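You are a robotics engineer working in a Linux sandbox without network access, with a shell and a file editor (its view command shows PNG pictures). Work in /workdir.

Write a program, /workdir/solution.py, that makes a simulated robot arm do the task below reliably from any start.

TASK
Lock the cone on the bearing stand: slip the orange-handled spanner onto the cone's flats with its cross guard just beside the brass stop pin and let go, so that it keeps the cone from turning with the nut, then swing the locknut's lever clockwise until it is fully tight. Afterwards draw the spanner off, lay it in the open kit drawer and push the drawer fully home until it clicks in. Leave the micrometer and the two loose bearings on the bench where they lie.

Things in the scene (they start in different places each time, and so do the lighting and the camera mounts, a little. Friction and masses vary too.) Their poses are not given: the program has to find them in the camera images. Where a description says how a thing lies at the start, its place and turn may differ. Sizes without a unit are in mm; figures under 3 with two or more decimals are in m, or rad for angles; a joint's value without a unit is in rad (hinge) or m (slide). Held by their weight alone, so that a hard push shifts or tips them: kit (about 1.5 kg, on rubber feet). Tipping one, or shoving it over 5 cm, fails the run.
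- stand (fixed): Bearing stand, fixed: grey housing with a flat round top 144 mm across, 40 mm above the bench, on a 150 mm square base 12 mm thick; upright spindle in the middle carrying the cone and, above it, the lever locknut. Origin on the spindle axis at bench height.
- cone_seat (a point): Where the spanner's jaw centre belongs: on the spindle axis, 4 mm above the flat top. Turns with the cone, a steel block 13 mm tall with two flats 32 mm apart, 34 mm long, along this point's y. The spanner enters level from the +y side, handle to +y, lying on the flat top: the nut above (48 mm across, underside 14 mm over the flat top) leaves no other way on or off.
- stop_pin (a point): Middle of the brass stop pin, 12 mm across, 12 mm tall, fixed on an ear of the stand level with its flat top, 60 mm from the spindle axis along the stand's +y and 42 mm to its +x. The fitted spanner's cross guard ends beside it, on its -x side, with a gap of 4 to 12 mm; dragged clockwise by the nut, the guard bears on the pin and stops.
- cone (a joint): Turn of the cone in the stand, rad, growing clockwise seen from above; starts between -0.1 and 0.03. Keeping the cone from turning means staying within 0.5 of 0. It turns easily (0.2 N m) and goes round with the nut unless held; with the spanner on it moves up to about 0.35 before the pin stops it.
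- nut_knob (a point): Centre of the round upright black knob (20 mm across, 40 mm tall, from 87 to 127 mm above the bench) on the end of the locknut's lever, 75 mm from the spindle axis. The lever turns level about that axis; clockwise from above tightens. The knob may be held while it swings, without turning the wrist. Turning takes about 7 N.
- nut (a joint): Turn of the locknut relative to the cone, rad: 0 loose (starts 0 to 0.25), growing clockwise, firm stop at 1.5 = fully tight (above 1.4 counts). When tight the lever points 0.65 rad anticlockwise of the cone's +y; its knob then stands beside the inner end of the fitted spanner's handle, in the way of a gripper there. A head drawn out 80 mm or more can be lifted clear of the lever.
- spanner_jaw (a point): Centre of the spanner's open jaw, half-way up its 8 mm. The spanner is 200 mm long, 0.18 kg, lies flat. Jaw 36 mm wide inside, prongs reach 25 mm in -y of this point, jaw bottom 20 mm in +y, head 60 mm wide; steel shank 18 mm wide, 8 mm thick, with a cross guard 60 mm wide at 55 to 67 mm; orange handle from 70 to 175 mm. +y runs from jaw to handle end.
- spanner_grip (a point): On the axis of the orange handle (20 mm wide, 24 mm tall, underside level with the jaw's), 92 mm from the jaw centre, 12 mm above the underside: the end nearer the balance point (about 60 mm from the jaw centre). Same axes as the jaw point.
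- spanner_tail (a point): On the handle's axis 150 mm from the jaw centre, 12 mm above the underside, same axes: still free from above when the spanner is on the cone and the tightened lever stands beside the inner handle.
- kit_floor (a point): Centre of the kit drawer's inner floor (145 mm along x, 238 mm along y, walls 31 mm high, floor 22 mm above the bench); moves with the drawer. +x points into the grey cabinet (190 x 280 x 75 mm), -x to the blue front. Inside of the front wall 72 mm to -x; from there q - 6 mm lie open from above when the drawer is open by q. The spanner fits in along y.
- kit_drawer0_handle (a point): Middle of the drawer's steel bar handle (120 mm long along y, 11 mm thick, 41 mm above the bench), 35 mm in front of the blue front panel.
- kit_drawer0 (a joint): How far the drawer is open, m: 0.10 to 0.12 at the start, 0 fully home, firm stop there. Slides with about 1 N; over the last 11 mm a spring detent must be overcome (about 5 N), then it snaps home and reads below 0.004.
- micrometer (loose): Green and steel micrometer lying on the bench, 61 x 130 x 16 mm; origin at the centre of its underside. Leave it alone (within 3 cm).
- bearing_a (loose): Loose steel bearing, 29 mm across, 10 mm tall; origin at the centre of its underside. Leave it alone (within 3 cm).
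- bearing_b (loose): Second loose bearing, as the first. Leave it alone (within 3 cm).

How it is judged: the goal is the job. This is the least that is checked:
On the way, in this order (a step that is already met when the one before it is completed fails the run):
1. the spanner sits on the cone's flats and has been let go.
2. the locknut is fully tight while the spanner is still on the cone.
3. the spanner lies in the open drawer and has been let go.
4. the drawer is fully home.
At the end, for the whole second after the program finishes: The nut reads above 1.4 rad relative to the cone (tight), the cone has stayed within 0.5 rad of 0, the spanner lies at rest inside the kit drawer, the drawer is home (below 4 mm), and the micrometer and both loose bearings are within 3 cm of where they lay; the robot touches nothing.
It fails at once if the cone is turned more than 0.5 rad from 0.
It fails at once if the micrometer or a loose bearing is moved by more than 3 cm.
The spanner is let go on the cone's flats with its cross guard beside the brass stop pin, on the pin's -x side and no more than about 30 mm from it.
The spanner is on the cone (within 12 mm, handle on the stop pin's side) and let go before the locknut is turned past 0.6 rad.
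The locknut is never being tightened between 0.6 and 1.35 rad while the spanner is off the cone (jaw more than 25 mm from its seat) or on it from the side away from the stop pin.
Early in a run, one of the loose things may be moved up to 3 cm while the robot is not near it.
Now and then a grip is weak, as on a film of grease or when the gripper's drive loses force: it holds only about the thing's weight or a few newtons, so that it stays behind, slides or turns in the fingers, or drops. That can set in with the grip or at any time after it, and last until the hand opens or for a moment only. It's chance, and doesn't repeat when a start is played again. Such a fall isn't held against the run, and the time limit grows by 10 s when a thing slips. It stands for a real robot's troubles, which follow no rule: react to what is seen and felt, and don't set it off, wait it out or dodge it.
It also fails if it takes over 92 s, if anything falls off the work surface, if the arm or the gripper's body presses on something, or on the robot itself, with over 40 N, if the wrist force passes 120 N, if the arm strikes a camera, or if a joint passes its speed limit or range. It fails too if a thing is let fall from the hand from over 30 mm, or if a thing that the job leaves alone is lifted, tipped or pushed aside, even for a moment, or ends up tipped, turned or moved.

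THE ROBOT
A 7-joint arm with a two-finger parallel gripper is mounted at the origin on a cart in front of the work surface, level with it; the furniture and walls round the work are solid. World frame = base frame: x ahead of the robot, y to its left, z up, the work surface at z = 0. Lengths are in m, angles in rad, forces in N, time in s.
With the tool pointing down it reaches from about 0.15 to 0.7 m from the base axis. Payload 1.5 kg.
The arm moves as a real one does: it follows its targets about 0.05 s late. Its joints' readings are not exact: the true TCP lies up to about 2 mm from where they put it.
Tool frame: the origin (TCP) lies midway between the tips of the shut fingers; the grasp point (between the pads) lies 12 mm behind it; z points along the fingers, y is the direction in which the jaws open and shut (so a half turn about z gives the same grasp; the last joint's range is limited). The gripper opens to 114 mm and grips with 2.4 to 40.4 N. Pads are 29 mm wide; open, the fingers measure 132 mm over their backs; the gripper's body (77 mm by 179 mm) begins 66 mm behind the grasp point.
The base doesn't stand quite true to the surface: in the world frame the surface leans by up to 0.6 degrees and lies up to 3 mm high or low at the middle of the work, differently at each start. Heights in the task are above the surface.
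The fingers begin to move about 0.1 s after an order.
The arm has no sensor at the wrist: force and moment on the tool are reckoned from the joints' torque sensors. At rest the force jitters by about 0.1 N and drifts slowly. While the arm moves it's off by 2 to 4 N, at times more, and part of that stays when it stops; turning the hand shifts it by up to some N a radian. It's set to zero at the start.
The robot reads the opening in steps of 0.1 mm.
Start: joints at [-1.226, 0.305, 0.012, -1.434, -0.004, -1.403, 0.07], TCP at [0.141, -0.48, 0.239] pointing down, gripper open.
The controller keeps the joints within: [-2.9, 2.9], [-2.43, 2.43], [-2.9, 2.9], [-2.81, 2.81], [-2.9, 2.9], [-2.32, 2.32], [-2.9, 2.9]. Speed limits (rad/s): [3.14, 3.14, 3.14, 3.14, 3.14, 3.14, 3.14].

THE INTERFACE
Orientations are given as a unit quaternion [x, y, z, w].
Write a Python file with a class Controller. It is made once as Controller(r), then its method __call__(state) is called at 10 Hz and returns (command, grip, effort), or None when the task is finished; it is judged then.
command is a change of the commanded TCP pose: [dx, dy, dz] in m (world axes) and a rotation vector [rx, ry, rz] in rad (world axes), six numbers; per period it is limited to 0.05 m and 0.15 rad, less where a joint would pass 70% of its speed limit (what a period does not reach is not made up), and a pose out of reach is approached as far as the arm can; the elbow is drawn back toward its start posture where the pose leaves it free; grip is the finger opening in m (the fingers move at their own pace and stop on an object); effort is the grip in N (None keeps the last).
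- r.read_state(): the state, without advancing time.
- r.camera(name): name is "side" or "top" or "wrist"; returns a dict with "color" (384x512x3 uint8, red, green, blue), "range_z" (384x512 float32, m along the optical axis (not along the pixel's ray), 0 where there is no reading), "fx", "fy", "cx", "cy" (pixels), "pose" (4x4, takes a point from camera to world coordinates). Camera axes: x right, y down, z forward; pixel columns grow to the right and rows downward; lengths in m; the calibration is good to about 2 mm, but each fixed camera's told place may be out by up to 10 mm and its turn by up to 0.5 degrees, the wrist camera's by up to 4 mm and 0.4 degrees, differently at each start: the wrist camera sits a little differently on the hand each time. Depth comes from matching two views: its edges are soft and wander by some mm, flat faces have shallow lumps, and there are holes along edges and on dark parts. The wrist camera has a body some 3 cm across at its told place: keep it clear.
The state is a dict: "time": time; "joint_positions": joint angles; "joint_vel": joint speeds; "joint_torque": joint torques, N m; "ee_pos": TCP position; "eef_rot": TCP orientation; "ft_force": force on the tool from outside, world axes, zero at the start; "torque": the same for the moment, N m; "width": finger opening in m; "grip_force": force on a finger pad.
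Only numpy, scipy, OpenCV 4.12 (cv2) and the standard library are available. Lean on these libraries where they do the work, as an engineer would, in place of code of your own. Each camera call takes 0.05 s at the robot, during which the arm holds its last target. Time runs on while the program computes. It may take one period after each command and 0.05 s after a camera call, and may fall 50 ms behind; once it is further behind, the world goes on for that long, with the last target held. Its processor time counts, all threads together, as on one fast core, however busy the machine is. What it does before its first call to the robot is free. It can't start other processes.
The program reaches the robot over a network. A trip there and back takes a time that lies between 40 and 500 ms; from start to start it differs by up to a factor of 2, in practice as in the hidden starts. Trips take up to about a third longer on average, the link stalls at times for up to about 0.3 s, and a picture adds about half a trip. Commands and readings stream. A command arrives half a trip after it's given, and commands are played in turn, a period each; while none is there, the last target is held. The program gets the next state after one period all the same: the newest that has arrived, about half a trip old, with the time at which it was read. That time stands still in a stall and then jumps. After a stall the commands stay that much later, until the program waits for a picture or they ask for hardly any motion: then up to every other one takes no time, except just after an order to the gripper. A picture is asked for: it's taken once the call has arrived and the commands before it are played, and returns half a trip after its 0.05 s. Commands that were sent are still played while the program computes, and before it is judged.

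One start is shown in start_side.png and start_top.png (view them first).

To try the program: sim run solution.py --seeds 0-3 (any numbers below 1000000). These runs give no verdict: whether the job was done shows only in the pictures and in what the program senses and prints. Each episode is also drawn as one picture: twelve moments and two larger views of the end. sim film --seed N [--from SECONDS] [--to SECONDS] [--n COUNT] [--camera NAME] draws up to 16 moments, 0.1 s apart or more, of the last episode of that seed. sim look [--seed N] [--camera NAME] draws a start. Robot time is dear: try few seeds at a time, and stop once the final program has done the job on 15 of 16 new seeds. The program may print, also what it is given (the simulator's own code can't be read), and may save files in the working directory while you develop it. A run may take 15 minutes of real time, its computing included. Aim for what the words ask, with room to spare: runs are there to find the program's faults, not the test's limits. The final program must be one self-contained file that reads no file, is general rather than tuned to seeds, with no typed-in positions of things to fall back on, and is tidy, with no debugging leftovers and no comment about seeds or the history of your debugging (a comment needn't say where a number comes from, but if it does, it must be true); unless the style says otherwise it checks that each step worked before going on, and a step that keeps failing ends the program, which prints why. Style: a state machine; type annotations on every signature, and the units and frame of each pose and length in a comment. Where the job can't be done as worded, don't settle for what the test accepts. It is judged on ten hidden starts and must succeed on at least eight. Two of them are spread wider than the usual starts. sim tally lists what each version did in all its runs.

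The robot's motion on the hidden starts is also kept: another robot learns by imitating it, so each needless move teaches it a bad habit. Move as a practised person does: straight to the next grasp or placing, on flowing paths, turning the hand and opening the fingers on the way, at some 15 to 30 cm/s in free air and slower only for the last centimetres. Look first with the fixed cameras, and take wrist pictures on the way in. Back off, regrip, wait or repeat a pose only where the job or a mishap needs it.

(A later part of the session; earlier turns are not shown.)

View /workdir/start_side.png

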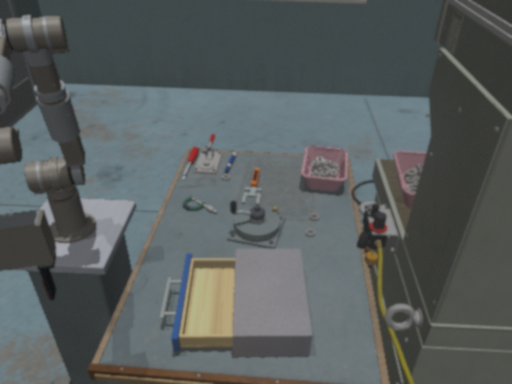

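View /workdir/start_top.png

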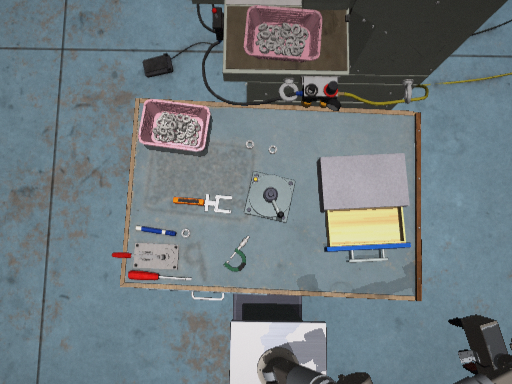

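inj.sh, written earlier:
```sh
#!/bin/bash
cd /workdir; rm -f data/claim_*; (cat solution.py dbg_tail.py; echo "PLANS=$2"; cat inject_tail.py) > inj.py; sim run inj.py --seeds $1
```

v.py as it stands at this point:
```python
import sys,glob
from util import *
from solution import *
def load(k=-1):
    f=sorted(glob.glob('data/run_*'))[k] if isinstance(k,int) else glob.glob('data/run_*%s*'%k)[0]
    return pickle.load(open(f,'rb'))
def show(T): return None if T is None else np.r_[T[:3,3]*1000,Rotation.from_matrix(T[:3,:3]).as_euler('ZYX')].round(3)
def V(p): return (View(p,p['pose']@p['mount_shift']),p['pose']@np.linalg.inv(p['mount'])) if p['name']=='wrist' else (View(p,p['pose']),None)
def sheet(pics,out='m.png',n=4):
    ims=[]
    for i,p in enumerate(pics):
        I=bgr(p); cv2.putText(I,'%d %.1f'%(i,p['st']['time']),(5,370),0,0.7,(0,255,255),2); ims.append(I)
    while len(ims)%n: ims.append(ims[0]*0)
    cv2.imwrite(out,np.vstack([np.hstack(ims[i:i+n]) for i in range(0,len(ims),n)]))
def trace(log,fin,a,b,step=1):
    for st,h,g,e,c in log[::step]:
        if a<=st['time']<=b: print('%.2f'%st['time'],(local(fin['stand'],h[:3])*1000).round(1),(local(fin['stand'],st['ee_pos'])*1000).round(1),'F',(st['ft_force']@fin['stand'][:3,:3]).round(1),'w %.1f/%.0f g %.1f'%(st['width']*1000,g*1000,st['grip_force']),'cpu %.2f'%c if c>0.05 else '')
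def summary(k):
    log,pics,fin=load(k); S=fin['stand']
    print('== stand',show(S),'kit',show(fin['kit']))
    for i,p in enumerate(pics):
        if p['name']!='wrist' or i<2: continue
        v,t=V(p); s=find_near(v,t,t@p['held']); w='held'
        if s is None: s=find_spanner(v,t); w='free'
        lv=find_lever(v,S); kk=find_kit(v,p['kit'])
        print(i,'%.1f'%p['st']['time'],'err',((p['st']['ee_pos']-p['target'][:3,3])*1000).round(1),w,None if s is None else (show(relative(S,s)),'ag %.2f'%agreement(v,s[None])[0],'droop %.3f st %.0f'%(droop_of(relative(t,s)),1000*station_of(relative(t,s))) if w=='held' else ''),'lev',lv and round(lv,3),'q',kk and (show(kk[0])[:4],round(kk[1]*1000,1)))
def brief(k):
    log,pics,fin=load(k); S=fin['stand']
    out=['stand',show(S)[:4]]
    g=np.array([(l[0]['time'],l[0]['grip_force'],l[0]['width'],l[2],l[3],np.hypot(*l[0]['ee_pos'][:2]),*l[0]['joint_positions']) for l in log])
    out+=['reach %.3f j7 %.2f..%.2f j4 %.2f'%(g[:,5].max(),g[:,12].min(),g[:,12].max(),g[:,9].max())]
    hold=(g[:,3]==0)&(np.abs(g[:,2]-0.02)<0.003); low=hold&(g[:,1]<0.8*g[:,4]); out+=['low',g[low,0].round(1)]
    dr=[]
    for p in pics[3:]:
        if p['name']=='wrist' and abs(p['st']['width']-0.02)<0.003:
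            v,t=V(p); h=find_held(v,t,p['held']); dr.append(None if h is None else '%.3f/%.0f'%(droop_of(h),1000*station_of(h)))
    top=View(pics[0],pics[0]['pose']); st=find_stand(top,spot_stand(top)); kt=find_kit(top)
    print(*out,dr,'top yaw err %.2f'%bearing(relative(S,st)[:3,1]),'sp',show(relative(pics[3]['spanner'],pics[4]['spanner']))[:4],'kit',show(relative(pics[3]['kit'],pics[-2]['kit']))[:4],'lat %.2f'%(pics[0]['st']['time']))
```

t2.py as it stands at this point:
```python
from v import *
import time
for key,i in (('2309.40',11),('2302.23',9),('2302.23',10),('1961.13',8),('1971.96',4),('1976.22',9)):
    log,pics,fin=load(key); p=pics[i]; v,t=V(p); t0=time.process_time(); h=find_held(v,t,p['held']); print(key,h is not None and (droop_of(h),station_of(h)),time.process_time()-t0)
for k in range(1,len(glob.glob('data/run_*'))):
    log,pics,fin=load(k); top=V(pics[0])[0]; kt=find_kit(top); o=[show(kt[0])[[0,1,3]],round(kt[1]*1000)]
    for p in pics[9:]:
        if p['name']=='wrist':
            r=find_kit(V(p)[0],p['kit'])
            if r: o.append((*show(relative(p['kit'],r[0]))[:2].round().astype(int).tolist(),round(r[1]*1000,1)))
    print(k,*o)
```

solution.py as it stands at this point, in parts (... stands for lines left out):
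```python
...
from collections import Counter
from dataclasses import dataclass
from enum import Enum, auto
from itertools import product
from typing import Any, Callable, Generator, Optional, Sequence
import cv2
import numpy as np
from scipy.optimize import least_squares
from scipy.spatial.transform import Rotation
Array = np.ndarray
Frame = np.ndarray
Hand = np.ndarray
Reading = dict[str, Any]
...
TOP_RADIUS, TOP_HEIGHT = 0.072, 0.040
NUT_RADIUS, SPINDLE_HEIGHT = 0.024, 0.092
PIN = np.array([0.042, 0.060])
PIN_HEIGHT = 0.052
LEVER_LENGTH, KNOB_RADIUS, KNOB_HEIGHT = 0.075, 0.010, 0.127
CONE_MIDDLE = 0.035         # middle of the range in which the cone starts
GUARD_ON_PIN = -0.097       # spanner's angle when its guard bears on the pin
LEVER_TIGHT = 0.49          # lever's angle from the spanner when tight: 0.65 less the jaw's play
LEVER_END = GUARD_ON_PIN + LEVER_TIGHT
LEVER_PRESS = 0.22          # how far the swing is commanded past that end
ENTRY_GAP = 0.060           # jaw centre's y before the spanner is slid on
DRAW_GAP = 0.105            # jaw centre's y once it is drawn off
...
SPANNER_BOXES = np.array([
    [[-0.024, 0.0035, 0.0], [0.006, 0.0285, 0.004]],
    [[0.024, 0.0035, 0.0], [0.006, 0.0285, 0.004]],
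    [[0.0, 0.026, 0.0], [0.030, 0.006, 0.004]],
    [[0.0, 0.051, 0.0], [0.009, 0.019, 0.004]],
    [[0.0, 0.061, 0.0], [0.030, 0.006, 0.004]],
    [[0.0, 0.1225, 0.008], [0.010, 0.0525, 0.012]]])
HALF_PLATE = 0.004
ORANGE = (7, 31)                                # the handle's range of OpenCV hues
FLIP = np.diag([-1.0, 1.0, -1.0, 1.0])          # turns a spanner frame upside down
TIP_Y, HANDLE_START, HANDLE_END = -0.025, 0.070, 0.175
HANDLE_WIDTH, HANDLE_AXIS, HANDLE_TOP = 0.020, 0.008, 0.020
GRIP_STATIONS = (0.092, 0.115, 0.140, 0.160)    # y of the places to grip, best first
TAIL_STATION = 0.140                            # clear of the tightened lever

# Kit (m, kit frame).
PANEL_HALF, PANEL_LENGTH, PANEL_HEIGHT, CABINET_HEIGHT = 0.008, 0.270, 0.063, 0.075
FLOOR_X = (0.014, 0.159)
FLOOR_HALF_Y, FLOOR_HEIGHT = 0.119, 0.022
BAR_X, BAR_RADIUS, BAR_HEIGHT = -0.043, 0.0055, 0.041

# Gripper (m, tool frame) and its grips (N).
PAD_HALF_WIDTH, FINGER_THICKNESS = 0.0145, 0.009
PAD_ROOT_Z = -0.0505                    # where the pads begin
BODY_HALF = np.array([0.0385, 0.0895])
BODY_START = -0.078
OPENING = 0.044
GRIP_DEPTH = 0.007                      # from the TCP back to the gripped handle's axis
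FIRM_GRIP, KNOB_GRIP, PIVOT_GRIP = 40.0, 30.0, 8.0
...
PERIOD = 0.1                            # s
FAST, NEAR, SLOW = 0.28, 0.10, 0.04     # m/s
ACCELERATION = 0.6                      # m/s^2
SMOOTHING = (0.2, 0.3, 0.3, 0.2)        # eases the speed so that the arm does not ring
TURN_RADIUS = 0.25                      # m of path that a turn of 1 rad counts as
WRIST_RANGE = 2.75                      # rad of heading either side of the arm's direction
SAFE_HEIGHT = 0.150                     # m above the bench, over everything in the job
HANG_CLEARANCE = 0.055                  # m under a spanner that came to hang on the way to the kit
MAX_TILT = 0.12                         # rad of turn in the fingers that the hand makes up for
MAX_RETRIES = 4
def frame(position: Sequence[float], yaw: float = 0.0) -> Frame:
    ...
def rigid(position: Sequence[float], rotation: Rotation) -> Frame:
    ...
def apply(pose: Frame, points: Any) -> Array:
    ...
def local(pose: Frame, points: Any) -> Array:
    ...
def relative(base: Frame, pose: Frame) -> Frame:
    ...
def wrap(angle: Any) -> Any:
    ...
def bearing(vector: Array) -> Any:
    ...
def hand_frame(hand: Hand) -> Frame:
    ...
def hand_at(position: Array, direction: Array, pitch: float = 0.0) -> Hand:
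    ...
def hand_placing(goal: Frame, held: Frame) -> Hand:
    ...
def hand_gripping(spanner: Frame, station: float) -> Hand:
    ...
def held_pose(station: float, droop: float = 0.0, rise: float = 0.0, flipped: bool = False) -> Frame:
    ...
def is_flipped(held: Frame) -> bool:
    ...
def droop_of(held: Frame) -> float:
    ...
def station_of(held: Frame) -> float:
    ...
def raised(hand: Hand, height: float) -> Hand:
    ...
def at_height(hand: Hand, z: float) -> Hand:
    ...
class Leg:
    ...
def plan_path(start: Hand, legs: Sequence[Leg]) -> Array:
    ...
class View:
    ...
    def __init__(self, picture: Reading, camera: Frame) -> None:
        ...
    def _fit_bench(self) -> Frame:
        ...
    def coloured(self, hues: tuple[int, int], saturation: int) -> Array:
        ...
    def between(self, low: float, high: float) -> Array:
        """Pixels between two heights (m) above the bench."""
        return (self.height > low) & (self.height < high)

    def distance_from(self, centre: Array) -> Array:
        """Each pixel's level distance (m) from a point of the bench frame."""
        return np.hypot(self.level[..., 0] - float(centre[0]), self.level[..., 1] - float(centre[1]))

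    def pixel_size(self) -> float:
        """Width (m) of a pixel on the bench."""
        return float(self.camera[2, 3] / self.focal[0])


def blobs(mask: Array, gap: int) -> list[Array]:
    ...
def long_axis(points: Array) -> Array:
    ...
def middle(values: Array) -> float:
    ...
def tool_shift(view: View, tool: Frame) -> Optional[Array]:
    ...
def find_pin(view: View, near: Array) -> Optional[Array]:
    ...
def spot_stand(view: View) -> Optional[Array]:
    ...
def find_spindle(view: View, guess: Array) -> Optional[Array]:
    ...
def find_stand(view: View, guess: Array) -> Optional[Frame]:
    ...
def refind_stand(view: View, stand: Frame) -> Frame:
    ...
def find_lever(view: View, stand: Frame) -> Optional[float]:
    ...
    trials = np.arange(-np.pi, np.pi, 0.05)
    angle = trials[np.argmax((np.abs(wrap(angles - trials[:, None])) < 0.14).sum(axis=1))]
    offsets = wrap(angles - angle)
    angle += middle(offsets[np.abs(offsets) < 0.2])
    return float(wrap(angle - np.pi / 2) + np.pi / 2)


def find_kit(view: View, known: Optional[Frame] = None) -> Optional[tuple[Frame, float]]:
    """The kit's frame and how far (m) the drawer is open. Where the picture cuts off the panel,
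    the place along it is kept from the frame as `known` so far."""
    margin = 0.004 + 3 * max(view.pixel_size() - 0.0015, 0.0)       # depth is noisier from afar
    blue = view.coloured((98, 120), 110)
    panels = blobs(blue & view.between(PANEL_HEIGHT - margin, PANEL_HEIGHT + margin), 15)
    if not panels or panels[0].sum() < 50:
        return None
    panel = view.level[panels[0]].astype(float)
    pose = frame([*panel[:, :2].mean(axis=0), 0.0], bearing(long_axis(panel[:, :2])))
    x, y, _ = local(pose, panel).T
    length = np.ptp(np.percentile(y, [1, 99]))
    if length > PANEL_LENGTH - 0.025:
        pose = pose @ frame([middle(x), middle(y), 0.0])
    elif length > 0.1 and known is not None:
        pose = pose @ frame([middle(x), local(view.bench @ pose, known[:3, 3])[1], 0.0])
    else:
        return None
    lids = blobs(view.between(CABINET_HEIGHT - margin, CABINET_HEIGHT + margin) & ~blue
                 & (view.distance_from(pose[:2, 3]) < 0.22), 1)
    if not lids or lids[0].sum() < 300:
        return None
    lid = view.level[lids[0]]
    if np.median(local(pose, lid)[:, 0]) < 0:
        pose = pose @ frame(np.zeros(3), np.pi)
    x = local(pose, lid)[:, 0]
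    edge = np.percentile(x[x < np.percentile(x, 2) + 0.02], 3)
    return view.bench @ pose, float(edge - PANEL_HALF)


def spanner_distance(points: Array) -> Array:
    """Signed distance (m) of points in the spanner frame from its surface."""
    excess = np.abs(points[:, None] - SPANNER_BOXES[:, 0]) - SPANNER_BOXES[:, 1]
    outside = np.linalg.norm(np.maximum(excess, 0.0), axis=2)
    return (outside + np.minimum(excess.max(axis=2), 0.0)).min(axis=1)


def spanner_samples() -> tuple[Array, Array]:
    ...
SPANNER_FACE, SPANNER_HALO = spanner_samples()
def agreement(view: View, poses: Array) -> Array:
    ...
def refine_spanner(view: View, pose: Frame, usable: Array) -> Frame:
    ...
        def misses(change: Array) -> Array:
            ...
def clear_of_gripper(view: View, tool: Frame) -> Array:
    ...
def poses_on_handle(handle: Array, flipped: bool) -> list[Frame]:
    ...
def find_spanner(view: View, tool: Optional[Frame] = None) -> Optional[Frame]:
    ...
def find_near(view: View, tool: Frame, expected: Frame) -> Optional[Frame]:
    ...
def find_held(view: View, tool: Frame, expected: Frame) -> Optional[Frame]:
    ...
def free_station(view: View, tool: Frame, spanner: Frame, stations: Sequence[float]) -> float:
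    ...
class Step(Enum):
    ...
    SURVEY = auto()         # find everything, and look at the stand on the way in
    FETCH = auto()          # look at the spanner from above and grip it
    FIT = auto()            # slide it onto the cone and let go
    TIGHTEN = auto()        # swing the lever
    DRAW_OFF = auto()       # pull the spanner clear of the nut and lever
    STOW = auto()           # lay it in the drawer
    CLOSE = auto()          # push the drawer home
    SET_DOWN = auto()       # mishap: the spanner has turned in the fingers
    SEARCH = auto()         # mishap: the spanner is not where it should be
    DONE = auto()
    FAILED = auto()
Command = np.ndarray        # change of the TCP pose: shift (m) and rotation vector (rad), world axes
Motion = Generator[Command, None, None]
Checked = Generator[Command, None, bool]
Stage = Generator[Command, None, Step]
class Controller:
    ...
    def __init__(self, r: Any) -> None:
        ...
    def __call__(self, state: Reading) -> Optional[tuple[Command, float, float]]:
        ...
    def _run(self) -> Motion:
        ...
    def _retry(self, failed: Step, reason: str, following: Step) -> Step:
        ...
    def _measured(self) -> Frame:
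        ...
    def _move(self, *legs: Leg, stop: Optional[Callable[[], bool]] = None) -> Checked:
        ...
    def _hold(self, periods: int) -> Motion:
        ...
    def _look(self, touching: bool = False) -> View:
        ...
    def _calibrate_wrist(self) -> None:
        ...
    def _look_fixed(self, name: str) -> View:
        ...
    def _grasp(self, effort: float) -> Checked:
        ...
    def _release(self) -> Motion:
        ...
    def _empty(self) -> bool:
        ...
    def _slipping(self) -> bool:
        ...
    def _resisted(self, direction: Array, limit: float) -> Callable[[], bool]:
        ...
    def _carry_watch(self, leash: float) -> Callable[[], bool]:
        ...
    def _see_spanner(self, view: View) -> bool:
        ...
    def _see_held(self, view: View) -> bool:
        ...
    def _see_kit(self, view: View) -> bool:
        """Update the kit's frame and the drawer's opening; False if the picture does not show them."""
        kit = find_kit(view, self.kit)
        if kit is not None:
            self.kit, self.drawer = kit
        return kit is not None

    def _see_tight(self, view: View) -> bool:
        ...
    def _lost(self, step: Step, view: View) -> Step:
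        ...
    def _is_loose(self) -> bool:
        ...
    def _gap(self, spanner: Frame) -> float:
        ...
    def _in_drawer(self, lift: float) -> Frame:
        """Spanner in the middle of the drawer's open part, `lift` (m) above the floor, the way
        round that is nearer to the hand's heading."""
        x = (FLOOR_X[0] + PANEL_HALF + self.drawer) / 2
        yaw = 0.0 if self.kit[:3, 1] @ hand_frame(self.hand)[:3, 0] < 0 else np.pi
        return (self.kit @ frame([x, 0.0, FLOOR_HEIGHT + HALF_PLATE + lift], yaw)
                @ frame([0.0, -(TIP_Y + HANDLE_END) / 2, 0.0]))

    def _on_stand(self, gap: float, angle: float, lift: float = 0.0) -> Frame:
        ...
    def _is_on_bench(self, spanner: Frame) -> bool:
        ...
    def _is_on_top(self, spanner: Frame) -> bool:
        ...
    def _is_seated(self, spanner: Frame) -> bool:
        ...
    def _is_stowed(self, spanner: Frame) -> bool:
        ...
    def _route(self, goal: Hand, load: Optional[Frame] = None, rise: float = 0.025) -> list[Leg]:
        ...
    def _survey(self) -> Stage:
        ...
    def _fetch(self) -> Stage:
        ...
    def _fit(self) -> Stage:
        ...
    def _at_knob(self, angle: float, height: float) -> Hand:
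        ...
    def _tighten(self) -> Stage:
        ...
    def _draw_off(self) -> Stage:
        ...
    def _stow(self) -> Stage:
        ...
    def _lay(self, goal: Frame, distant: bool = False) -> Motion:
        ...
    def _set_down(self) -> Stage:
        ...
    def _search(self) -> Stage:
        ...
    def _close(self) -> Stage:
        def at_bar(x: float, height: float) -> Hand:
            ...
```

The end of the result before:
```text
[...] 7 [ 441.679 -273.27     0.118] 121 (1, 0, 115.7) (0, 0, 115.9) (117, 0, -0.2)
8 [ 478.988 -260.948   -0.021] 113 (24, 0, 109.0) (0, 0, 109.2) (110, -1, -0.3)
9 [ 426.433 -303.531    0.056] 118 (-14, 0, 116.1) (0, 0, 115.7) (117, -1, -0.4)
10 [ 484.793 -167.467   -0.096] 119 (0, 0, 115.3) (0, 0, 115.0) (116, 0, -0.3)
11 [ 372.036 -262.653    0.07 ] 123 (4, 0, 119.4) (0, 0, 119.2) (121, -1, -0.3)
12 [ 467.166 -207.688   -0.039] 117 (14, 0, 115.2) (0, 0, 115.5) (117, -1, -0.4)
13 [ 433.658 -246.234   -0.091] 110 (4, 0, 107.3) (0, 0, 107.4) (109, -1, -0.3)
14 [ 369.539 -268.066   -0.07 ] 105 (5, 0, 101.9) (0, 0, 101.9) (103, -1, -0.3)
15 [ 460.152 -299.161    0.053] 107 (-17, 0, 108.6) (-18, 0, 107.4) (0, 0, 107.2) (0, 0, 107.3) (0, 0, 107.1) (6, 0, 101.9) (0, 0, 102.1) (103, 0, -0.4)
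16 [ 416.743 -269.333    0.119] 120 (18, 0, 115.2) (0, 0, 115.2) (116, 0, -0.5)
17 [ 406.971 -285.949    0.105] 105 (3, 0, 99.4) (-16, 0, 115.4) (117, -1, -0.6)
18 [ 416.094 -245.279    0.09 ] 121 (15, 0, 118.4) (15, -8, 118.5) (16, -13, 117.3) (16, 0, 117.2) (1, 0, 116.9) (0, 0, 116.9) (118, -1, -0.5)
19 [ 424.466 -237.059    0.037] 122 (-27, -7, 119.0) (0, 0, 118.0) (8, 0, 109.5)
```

```bash
cd /workdir; python -c "
from v import *
summary('2290.18'); log,pics,fin=load('2290.18'); sheet(pics[8:12]); fin['stand']=pics[10]['kit']; trace(log,fin,28,31)
for k in range(1,12):
    log,pics,fin=load(k); v,t=V(pics[-1])
    y=local(fin['kit'],v.points[v.coloured((98,120),110)&v.between(0.059,0.067)])[:,1]; print(np.percentile(y,[0.5,99.5]),end='')
log,pics,fin=load('2302.23');v,t=V(pics[10]);y=local(fin['kit'],v.points[v.coloured((98,120),110)&v.between(0.059,0.067)])[:,1]; print(np.percentile(y,[0.5,99.5]))
"
```

View /workdir/m.png

```text
== stand [580.471   8.494  -3.098  -0.224  -0.      0.013] kit [ 507.051 -281.162   -4.859    0.101   -0.004    0.017]
2 3.9 err [-2.2 -4.3  2. ] free None lev 2.139 q None
3 5.7 err [-2.4  6.1  0.1] free (array([-23.215, 190.673,   2.967,   0.345,   0.003,   0.002]), 'ag 0.95', '') lev None q None
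4 9.6 err [ 0.4 -0.1 -0.1] held (array([-0.653, 60.237, 60.832,  0.037, -0.001,  0.002]), 'ag 0.70', 'droop 0.002 st 92') lev None q None
5 11.6 err [ 0.6 -2.4 -0. ] held (array([-0.229, -2.945, 45.242,  0.029, -0.003, -0.002]), 'ag 0.57', 'droop 0.001 st 92') lev 0.315 q None
6 14.6 err [ 0.6 -2.6  1.6] free (array([ 0.411,  1.406, 44.023,  0.037,  0.016, -0.003]), 'ag 0.81', '') lev 2.137 q None
7 21.6 err [-0.   1.4  0.1] free (array([ 0.652,  0.437, 44.003, -0.094,  0.   ,  0.   ]), 'ag 0.82', '') lev 0.395 q None
8 25.1 err [-0.2  0.5 -0.3] held (array([  3.996, 105.932,  69.191,  -0.036,  -0.003,   0.004]), 'ag 0.83', 'droop 0.003 st 140') lev None q None
9 28.3 err [ 0.4  0.1 -0.4] held (array([ -22.554, -375.896,   82.963,    0.33 ,    0.004,    0.201]), 'ag 0.88', 'droop 0.201 st 138') lev None q (array([ 406.833, -289.907,   -5.881,    0.104]), 99.4)
10 31.2 err [-0.3 -0.2 -0.6] free (array([ -46.372, -393.978,   27.741,    0.385,   -0.   ,    0.005]), 'ag 0.92', '') lev None q (array([ 390.93 , -293.262,   -5.63 ,    0.109]), 115.4)
11 35.7 err [-0.2 -0.1 -0.4] free None lev None q (array([ 507.106, -281.702,   -4.868,    0.101]), -0.6)
28.10 [ 61.5  66.4 109.7] [ 64.   68.2 109.4] F [-0.4 -0.3 -2. ] w 19.8/0 g 40.0 cpu 0.06
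28.46 [ 59.8  66.1 108.1] [ 62.1  66.9 109.8] F [-1.5 -0.5 -1.2] w 20.0/0 g 8.0 
28.55 [ 55.6  65.1 104.1] [ 61.4  66.3 109.5] F [-0.6 -0.9  0.2] w 20.0/0 g 8.0 
28.66 [48.7 63.6 97.7] [ 60.3  66.8 107.7] F [-1.5  0.2  1. ] w 20.0/0 g 8.0 
28.74 [40.2 61.7 89.7] [ 57.5  66.1 104.4] F [0.4 0.2 0.6] w 20.0/0 g 8.0 
28.84 [32.4 59.9 80.4] [50.5 64.1 98.3] F [ 1.4 -0.3 -0.3] w 20.0/0 g 8.0 
28.95 [30.2 59.3 68.8] [40.1 62.1 89.7] F [-0.6  0.3 -0.5] w 20.0/0 g 8.0 
29.05 [30.2 59.9 57. ] [35.1 58.7 81.3] F [-0.1  0.5  1.2] w 20.0/0 g 8.0 
29.15 [30.2 61.7 45.8] [33.8 57.4 73. ] F [ 1.  -0.2  2.7] w 20.0/0 g 8.0 
29.25 [30.2 62.5 36.7] [33.  57.6 61.4] F [0.7 0.7 2.2] w 20.0/0 g 8.0 
29.35 [30.2 62.8 30.9] [32.1 59.  49.7] F [-1.3  0.5  3.1] w 20.0/0 g 8.0 
29.46 [30.2 62.9 28.5] [31.2 59.5 38.7] F [0.6 0.4 3.6] w 20.1/0 g 8.0 
29.56 [30.2 62.9 28. ] [29.5 59.4 32.9] F [-0.1 -0.6  4.7] w 20.0/0 g 8.0 
29.66 [30.2 62.9 28. ] [27.9 59.2 29.3] F [-2.2 -1.2  6.2] w 20.0/44 g 8.0 
29.76 [30.2 62.9 28. ] [27.8 59.3 28.7] F [-0.5 -1.8  7. ] w 20.0/44 g 8.0 
29.86 [30.2 62.9 28. ] [29.1 59.9 27.9] F [-1.4 -1.7  3.9] w 22.4/44 g 1.6 
29.96 [30.2 62.9 28.5] [31.6 62.5 27.5] F [1.3 1.1 1.6] w 32.2/44 g 1.0 
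30.06 [30.2 62.9 30.6] [31.9 65.  27.1] F [-1.1 -0.7  1.9] w 41.7/44 g 0.5 
30.14 [30.2 63.  35.8] [31.1 65.  27.1] F [ 0.3 -0.1  0.5] w 43.7/44 g 0.4 
30.26 [30.3 63.2 45.1] [29.7 65.5 27.2] F [1.3 0.6 1.3] w 44.0/44 g 0.6 
30.36 [30.3 63.4 58.2] [27.6 66.9 31.5] F [-0.8 -0.3  0.5] w 44.0/44 g 0.2 
30.46 [30.4 63.6 72.8] [28.1 65.6 42.3] F [-0.2  0.9 -0.3] w 44.0/44 g 0.0 
30.56 [30.4 63.8 85.9] [29.  64.6 56.6] F [-0.5 -0.7  1.3] w 44.0/44 g 0.0 
30.66 [30.5 64.  95.2] [29.2 64.6 71.4] F [-2.1 -0.3  1.7] w 44.0/44 g 0.0 
30.76 [ 30.5  64.  100.4] [29.3 64.7 84.6] F [-1.4  0.8  0.6] w 44.0/44 g 0.0 
30.85 [ 30.5  64.1 102.5] [29.6 64.5 93.6] F [-1.6 -0.1  1.3] w 44.0/44 g 0.0 
30.95 [ 30.5  64.1 103. ] [30.1 64.1 99.3] F [-1.1  0.2  2.3] w 44.0/44 g 0.0 
[-0.1338  0.0755][-0.1341  0.0673][-0.1332  0.0725][-0.1336  0.0714][-0.1326  0.0667][-0.1323  0.0652][-0.1343  0.0751][-0.1331  0.0713][-0.1342  0.0724][-0.134   0.0709][-0.1347  0.0753][-0.1321  0.1301]
```

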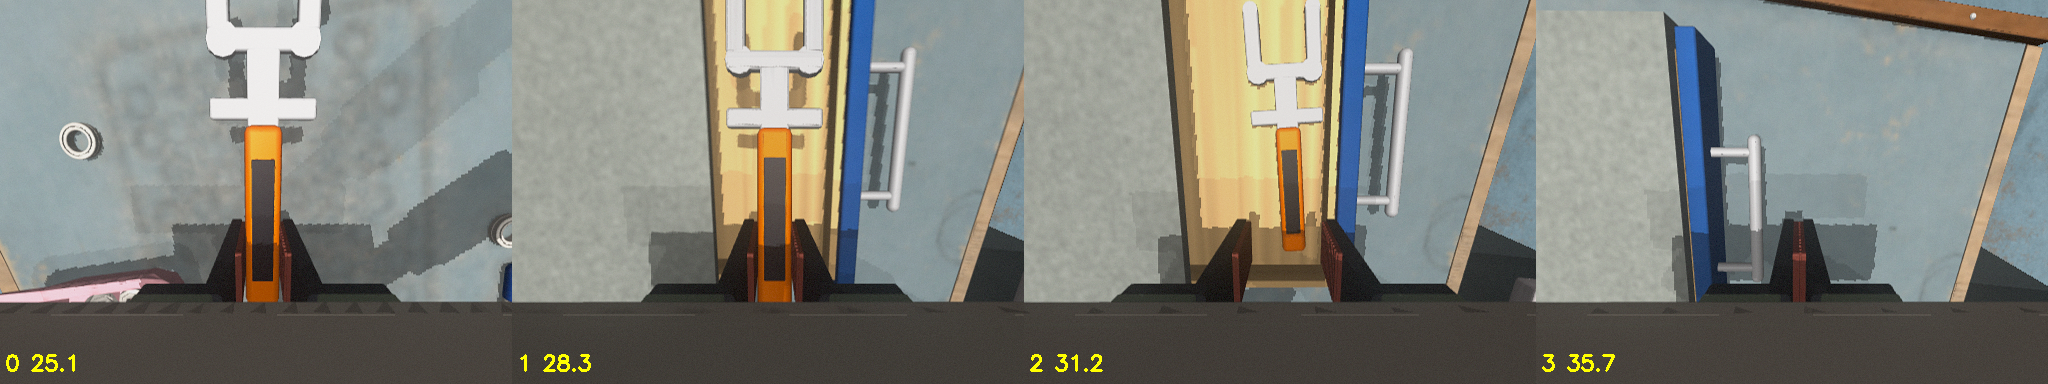

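```bash
cd /workdir; python - <<'E'
s=open('solution.py').read()
def rep(a,b):
    global s
    assert s.count(a)==1,a
    s=s.replace(a,b)
def between(a,b,new):
    global s
    i=s.index(a); j=s.index(b,i); s=s[:i]+new+s[j:]
rep("PANEL_HALF, PANEL_LENGTH, PANEL_HEIGHT, CABINET_HEIGHT = 0.008, 0.270, 0.063, 0.075","PANEL_HALF_X, PANEL_HALF_Y, PANEL_HEIGHT, CABINET_HEIGHT = 0.008, 0.133, 0.063, 0.075")
rep("FLOOR_X[0] + PANEL_HALF +","FLOOR_X[0] + PANEL_HALF_X +")
between("def find_kit(","def spanner_distance(",'''def find_kit(view: View) -> Optional[tuple[Frame, float]]:
    """The kit's frame and how far (m) the drawer is open, from the blue panel and the cabinet's top."""
    margin = 0.004 + 3 * max(view.pixel_size() - 0.0015, 0.0)       # depth is noisier from afar
    blue = view.coloured((98, 120), 110)
    panels = blobs(blue & view.between(PANEL_HEIGHT - margin, PANEL_HEIGHT + margin), 15)
    if not panels or panels[0].sum() < 50:
        return None
    panel = view.level[panels[0]].astype(float)
    pose = frame([*panel[:, :2].mean(axis=0), 0.0], bearing(long_axis(panel[:, :2])))
    x, y, _ = local(pose, panel).T
    ends = np.percentile(y, [0.5, 99.5])
    centres = [end - side * PANEL_HALF_Y for end, side in zip(ends, (-1, 1))
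               if view.shows(apply(view.bench @ pose, [0.0, end + side * 0.012, PANEL_HEIGHT]))]
    if np.ptp(ends) < 0.1 or not centres:
        return None
    pose = pose @ frame([middle(x), np.mean(centres), 0.0])
    lids = blobs(view.between(CABINET_HEIGHT - margin, CABINET_HEIGHT + margin) & ~blue
                 & (view.distance_from(pose[:2, 3]) < 0.22), 1)
    if not lids:
        return None
    lid = view.level[lids[0]]
    if np.median(local(pose, lid)[:, 0]) < 0:
        pose = pose @ frame(np.zeros(3), np.pi)
    x, y, _ = local(pose, lid).T
    strips = [x[np.abs(y - centre) < 0.012] for centre in np.arange(-0.1, 0.11, 0.025)]
    edges = [np.percentile(strip[strip < strip.min() + 0.03], 2) for strip in strips if len(strip) > 40]
    return (view.bench @ pose, float(np.median(edges) - PANEL_HALF_X)) if len(edges) >= 3 else None


''')
rep("find_kit(view, self.kit)","find_kit(view)")
rep('''    def pixel_size(''','''    def shows(self, point: Array) -> bool:
        """Whether a point (m, world) lies in the picture with nothing well in front of it."""
        seen = local(self.camera, point)
        column, row = np.round(seen[:2] / seen[2] * self.focal + self.centre).astype(int)
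        if not (2 <= row < self.depth.shape[0] - 2 and 2 <= column < self.depth.shape[1] - 2):
            return False
        depths = self.depth[row - 2:row + 3, column - 2:column + 3]
        return not np.any((depths > 0) & (depths < seen[2] - 0.025))

    def pixel_size(''')
open('solution.py','w').write(s)
E
sed -i "s/,p\['kit'\])$/)/; s/find_kit(v,p\['kit'\])/find_kit(v)/" v.py; sed -i "s/find_kit(V(p)\[0\],p\['kit'\])/find_kit(V(p)[0])/" t2.py;  python t2.py | tail -19; ./inj.sh 19-22 "[(3,3.2,99,'grease'),(3,4.0,1.2,'grease'),(3,4.5,99,'drive'),(3,4.3,99,'drop')]"
```

```text
1 [ 471.291 -289.528   -0.141] 119 (114, -2, -0.5)
2 [ 360.116 -257.463    0.064] 109 (107, -1, -0.5)
3 [ 426.028 -307.321    0.027] 112 (108, -1, -0.5)
4 [ 360.093 -305.758    0.016] 118 (115, -1, -0.5)
5 [ 454.869 -262.79     0.059] 123 (120, -1, -0.2)
6 [ 426.527 -258.824    0.107] 121 (119, -1, -0.4)
7 [ 441.856 -274.755    0.118] 122 (117, -1, -0.3)
8 [ 478.999 -260.433   -0.021] 116 (110, -1, -0.5)
9 [ 426.487 -304.487    0.056] 120 (117, -2, -0.5)
10 [ 484.918 -166.157   -0.096] 123 (116, -1, -0.4)
11 [ 372.084 -263.344    0.07 ] 124 (121, -3, -0.3)
12 [ 467.081 -209.851   -0.039] 119 (117, 0, -0.4)
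13 [ 433.497 -248.012   -0.091] 110 (109, -2, -0.4)
14 [ 369.531 -268.181   -0.07 ] 107 (103, -2, -0.3)
15 [ 460.148 -299.088    0.053] 107 (-17, 6, 108.6) (103, 1, -0.4)
16 [ 416.785 -269.689    0.119] 121 (18, 14, 115.3) (116, -1, -0.6)
17 [ 406.913 -285.396    0.105] 105 (117, -2, -0.6)
18 [ 416.011 -244.361    0.09 ] 123 (15, -4, 118.5) (16, -4, 117.2) (118, -1, -0.5)
19 [ 424.472 -237.221    0.037] 124 (8, -141, 119.0) (-1, -139, 118.0) (9, -138, 109.6)
seed 19: ran (39.38 s, 0.42 s of it while the program computed)
  peaks (forces smoothed over 0.04 s; joint_speed as a share of its limit): {'wrist_N': 15.84, 'joint_speed': 0.48}
  printed:
    PLAN (3, 4.3, 99, 'drop')
      0.0 s  SURVEY
      4.1 s  FETCH
      7.6 s  FIT
     11.6 s  TIGHTEN
     20.1 s  FETCH
     23.2 s  DRAW_OFF
     25.2 s  STOW
    STOW: the spanner slipped out of the fingers.
     28.3 s  FETCH
     31.6 s  STOW
    STOW: the carry was disturbed.
     32.2 s  STOW
    STOW: the spanner slipped out of the fingers.
     33.3 s  FETCH
     36.4 s  STOW
    STOW: the carry was disturbed.
     37.0 s  STOW
    Giving up, STOW keeps failing: the spanner slipped out of the fingers.
     38.0 s  FAILED
    saved run_1799222573.96.pkl shift [ 0.0009  0.002  -0.0006] drawer 0.1156 lever 0.399
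seed 20: ran (58.85 s, 0.32 s of it while the program computed)
  peaks (forces smoothed over 0.04 s; joint_speed as a share of its limit): {'wrist_N': 13.5, 'joint_speed': 0.56}
  printed:
    PLAN (3, 3.2, 99, 'grease')
      0.0 s  SURVEY
      3.9 s  FETCH
      7.3 s  FIT
     11.3 s  TIGHTEN
     19.7 s  FETCH
     22.6 s  DRAW_OFF
     24.6 s  STOW
    STOW: the drawer is not seen.
     27.7 s  STOW
    STOW: the spanner slipped out of the fingers.
     29.2 s  SEARCH
     29.9 s  FETCH
     36.2 s  STOW
    STOW: the spanner is not seen lying in the drawer.
     42.4 s  FETCH
     45.3 s  STOW
    STOW: the spanner is not seen lying in the drawer.
     50.3 s  FETCH
     52.6 s  STOW
    Giving up, STOW keeps failing: the spanner is not seen lying in the drawer.
     57.5 s  FAILED
    saved run_1799222575.79.pkl shift [-0.0003 -0.0002  0.0013] drawer 0.1074 lever 0.395
seed 21: ran (35.24 s, 0.34 s of it while the program computed)
  peaks (forces smoothed over 0.04 s; joint_speed as a share of its limit): {'wrist_N': 17.85, 'joint_speed': 0.4}
  printed:
    PLAN (3, 4.5, 99, 'drive')
      0.0 s  SURVEY
      4.1 s  FETCH
      7.5 s  FIT
     12.2 s  TIGHTEN
     20.2 s  FETCH
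     23.2 s  DRAW_OFF
     25.2 s  STOW
    STOW: the drawer is not seen.
     28.5 s  STOW
    STOW: the drawer is not seen.
     30.0 s  STOW
    STOW: the drawer is not seen.
     31.3 s  STOW
    STOW: the drawer is not seen.
     32.6 s  STOW
    Giving up, STOW keeps failing: the drawer is not seen.
     33.9 s  FAILED
    saved run_1799222554.11.pkl shift [-0.0014  0.0003  0.0004] drawer 0.1188 lever 0.385
seed 22: ran (55.21 s, 0.42 s of it while the program computed)
  peaks (forces smoothed over 0.04 s; joint_speed as a share of its limit): {'wrist_N': 18.38, 'joint_speed': 0.44}
  printed:
    PLAN (3, 4.0, 1.2, 'grease')
      0.0 s  SURVEY
      3.9 s  FETCH
      7.7 s  FIT
     11.8 s  TIGHTEN
     19.9 s  FETCH
     23.0 s  DRAW_OFF
     25.1 s  STOW
    STOW: the spanner is not seen lying in the drawer.
     33.7 s  FETCH
     36.5 s  STOW
    STOW: the carry was disturbed.
     37.2 s  STOW
    STOW: the spanner slipped out of the fingers.
     38.1 s  FETCH
     41.0 s  STOW
    STOW: the spanner is not seen lying in the drawer.
     46.3 s  FETCH
     48.7 s  STOW
    Giving up, STOW keeps failing: the spanner is not seen lying in the drawer.
     53.9 s  FAILED
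    saved run_1799222579.94.pkl shift [ 0.0014 -0.0006 -0.0021] drawer 0.1003 lever 0.393
seed 19 drawn, picture: /workdir/pics/film_26_19.png
seed 20 drawn, picture: /workdir/pics/film_26_20.png
seed 21 drawn, picture: /workdir/pics/film_26_21.png
seed 22 drawn, picture: /workdir/pics/film_26_22.png
4 run
```

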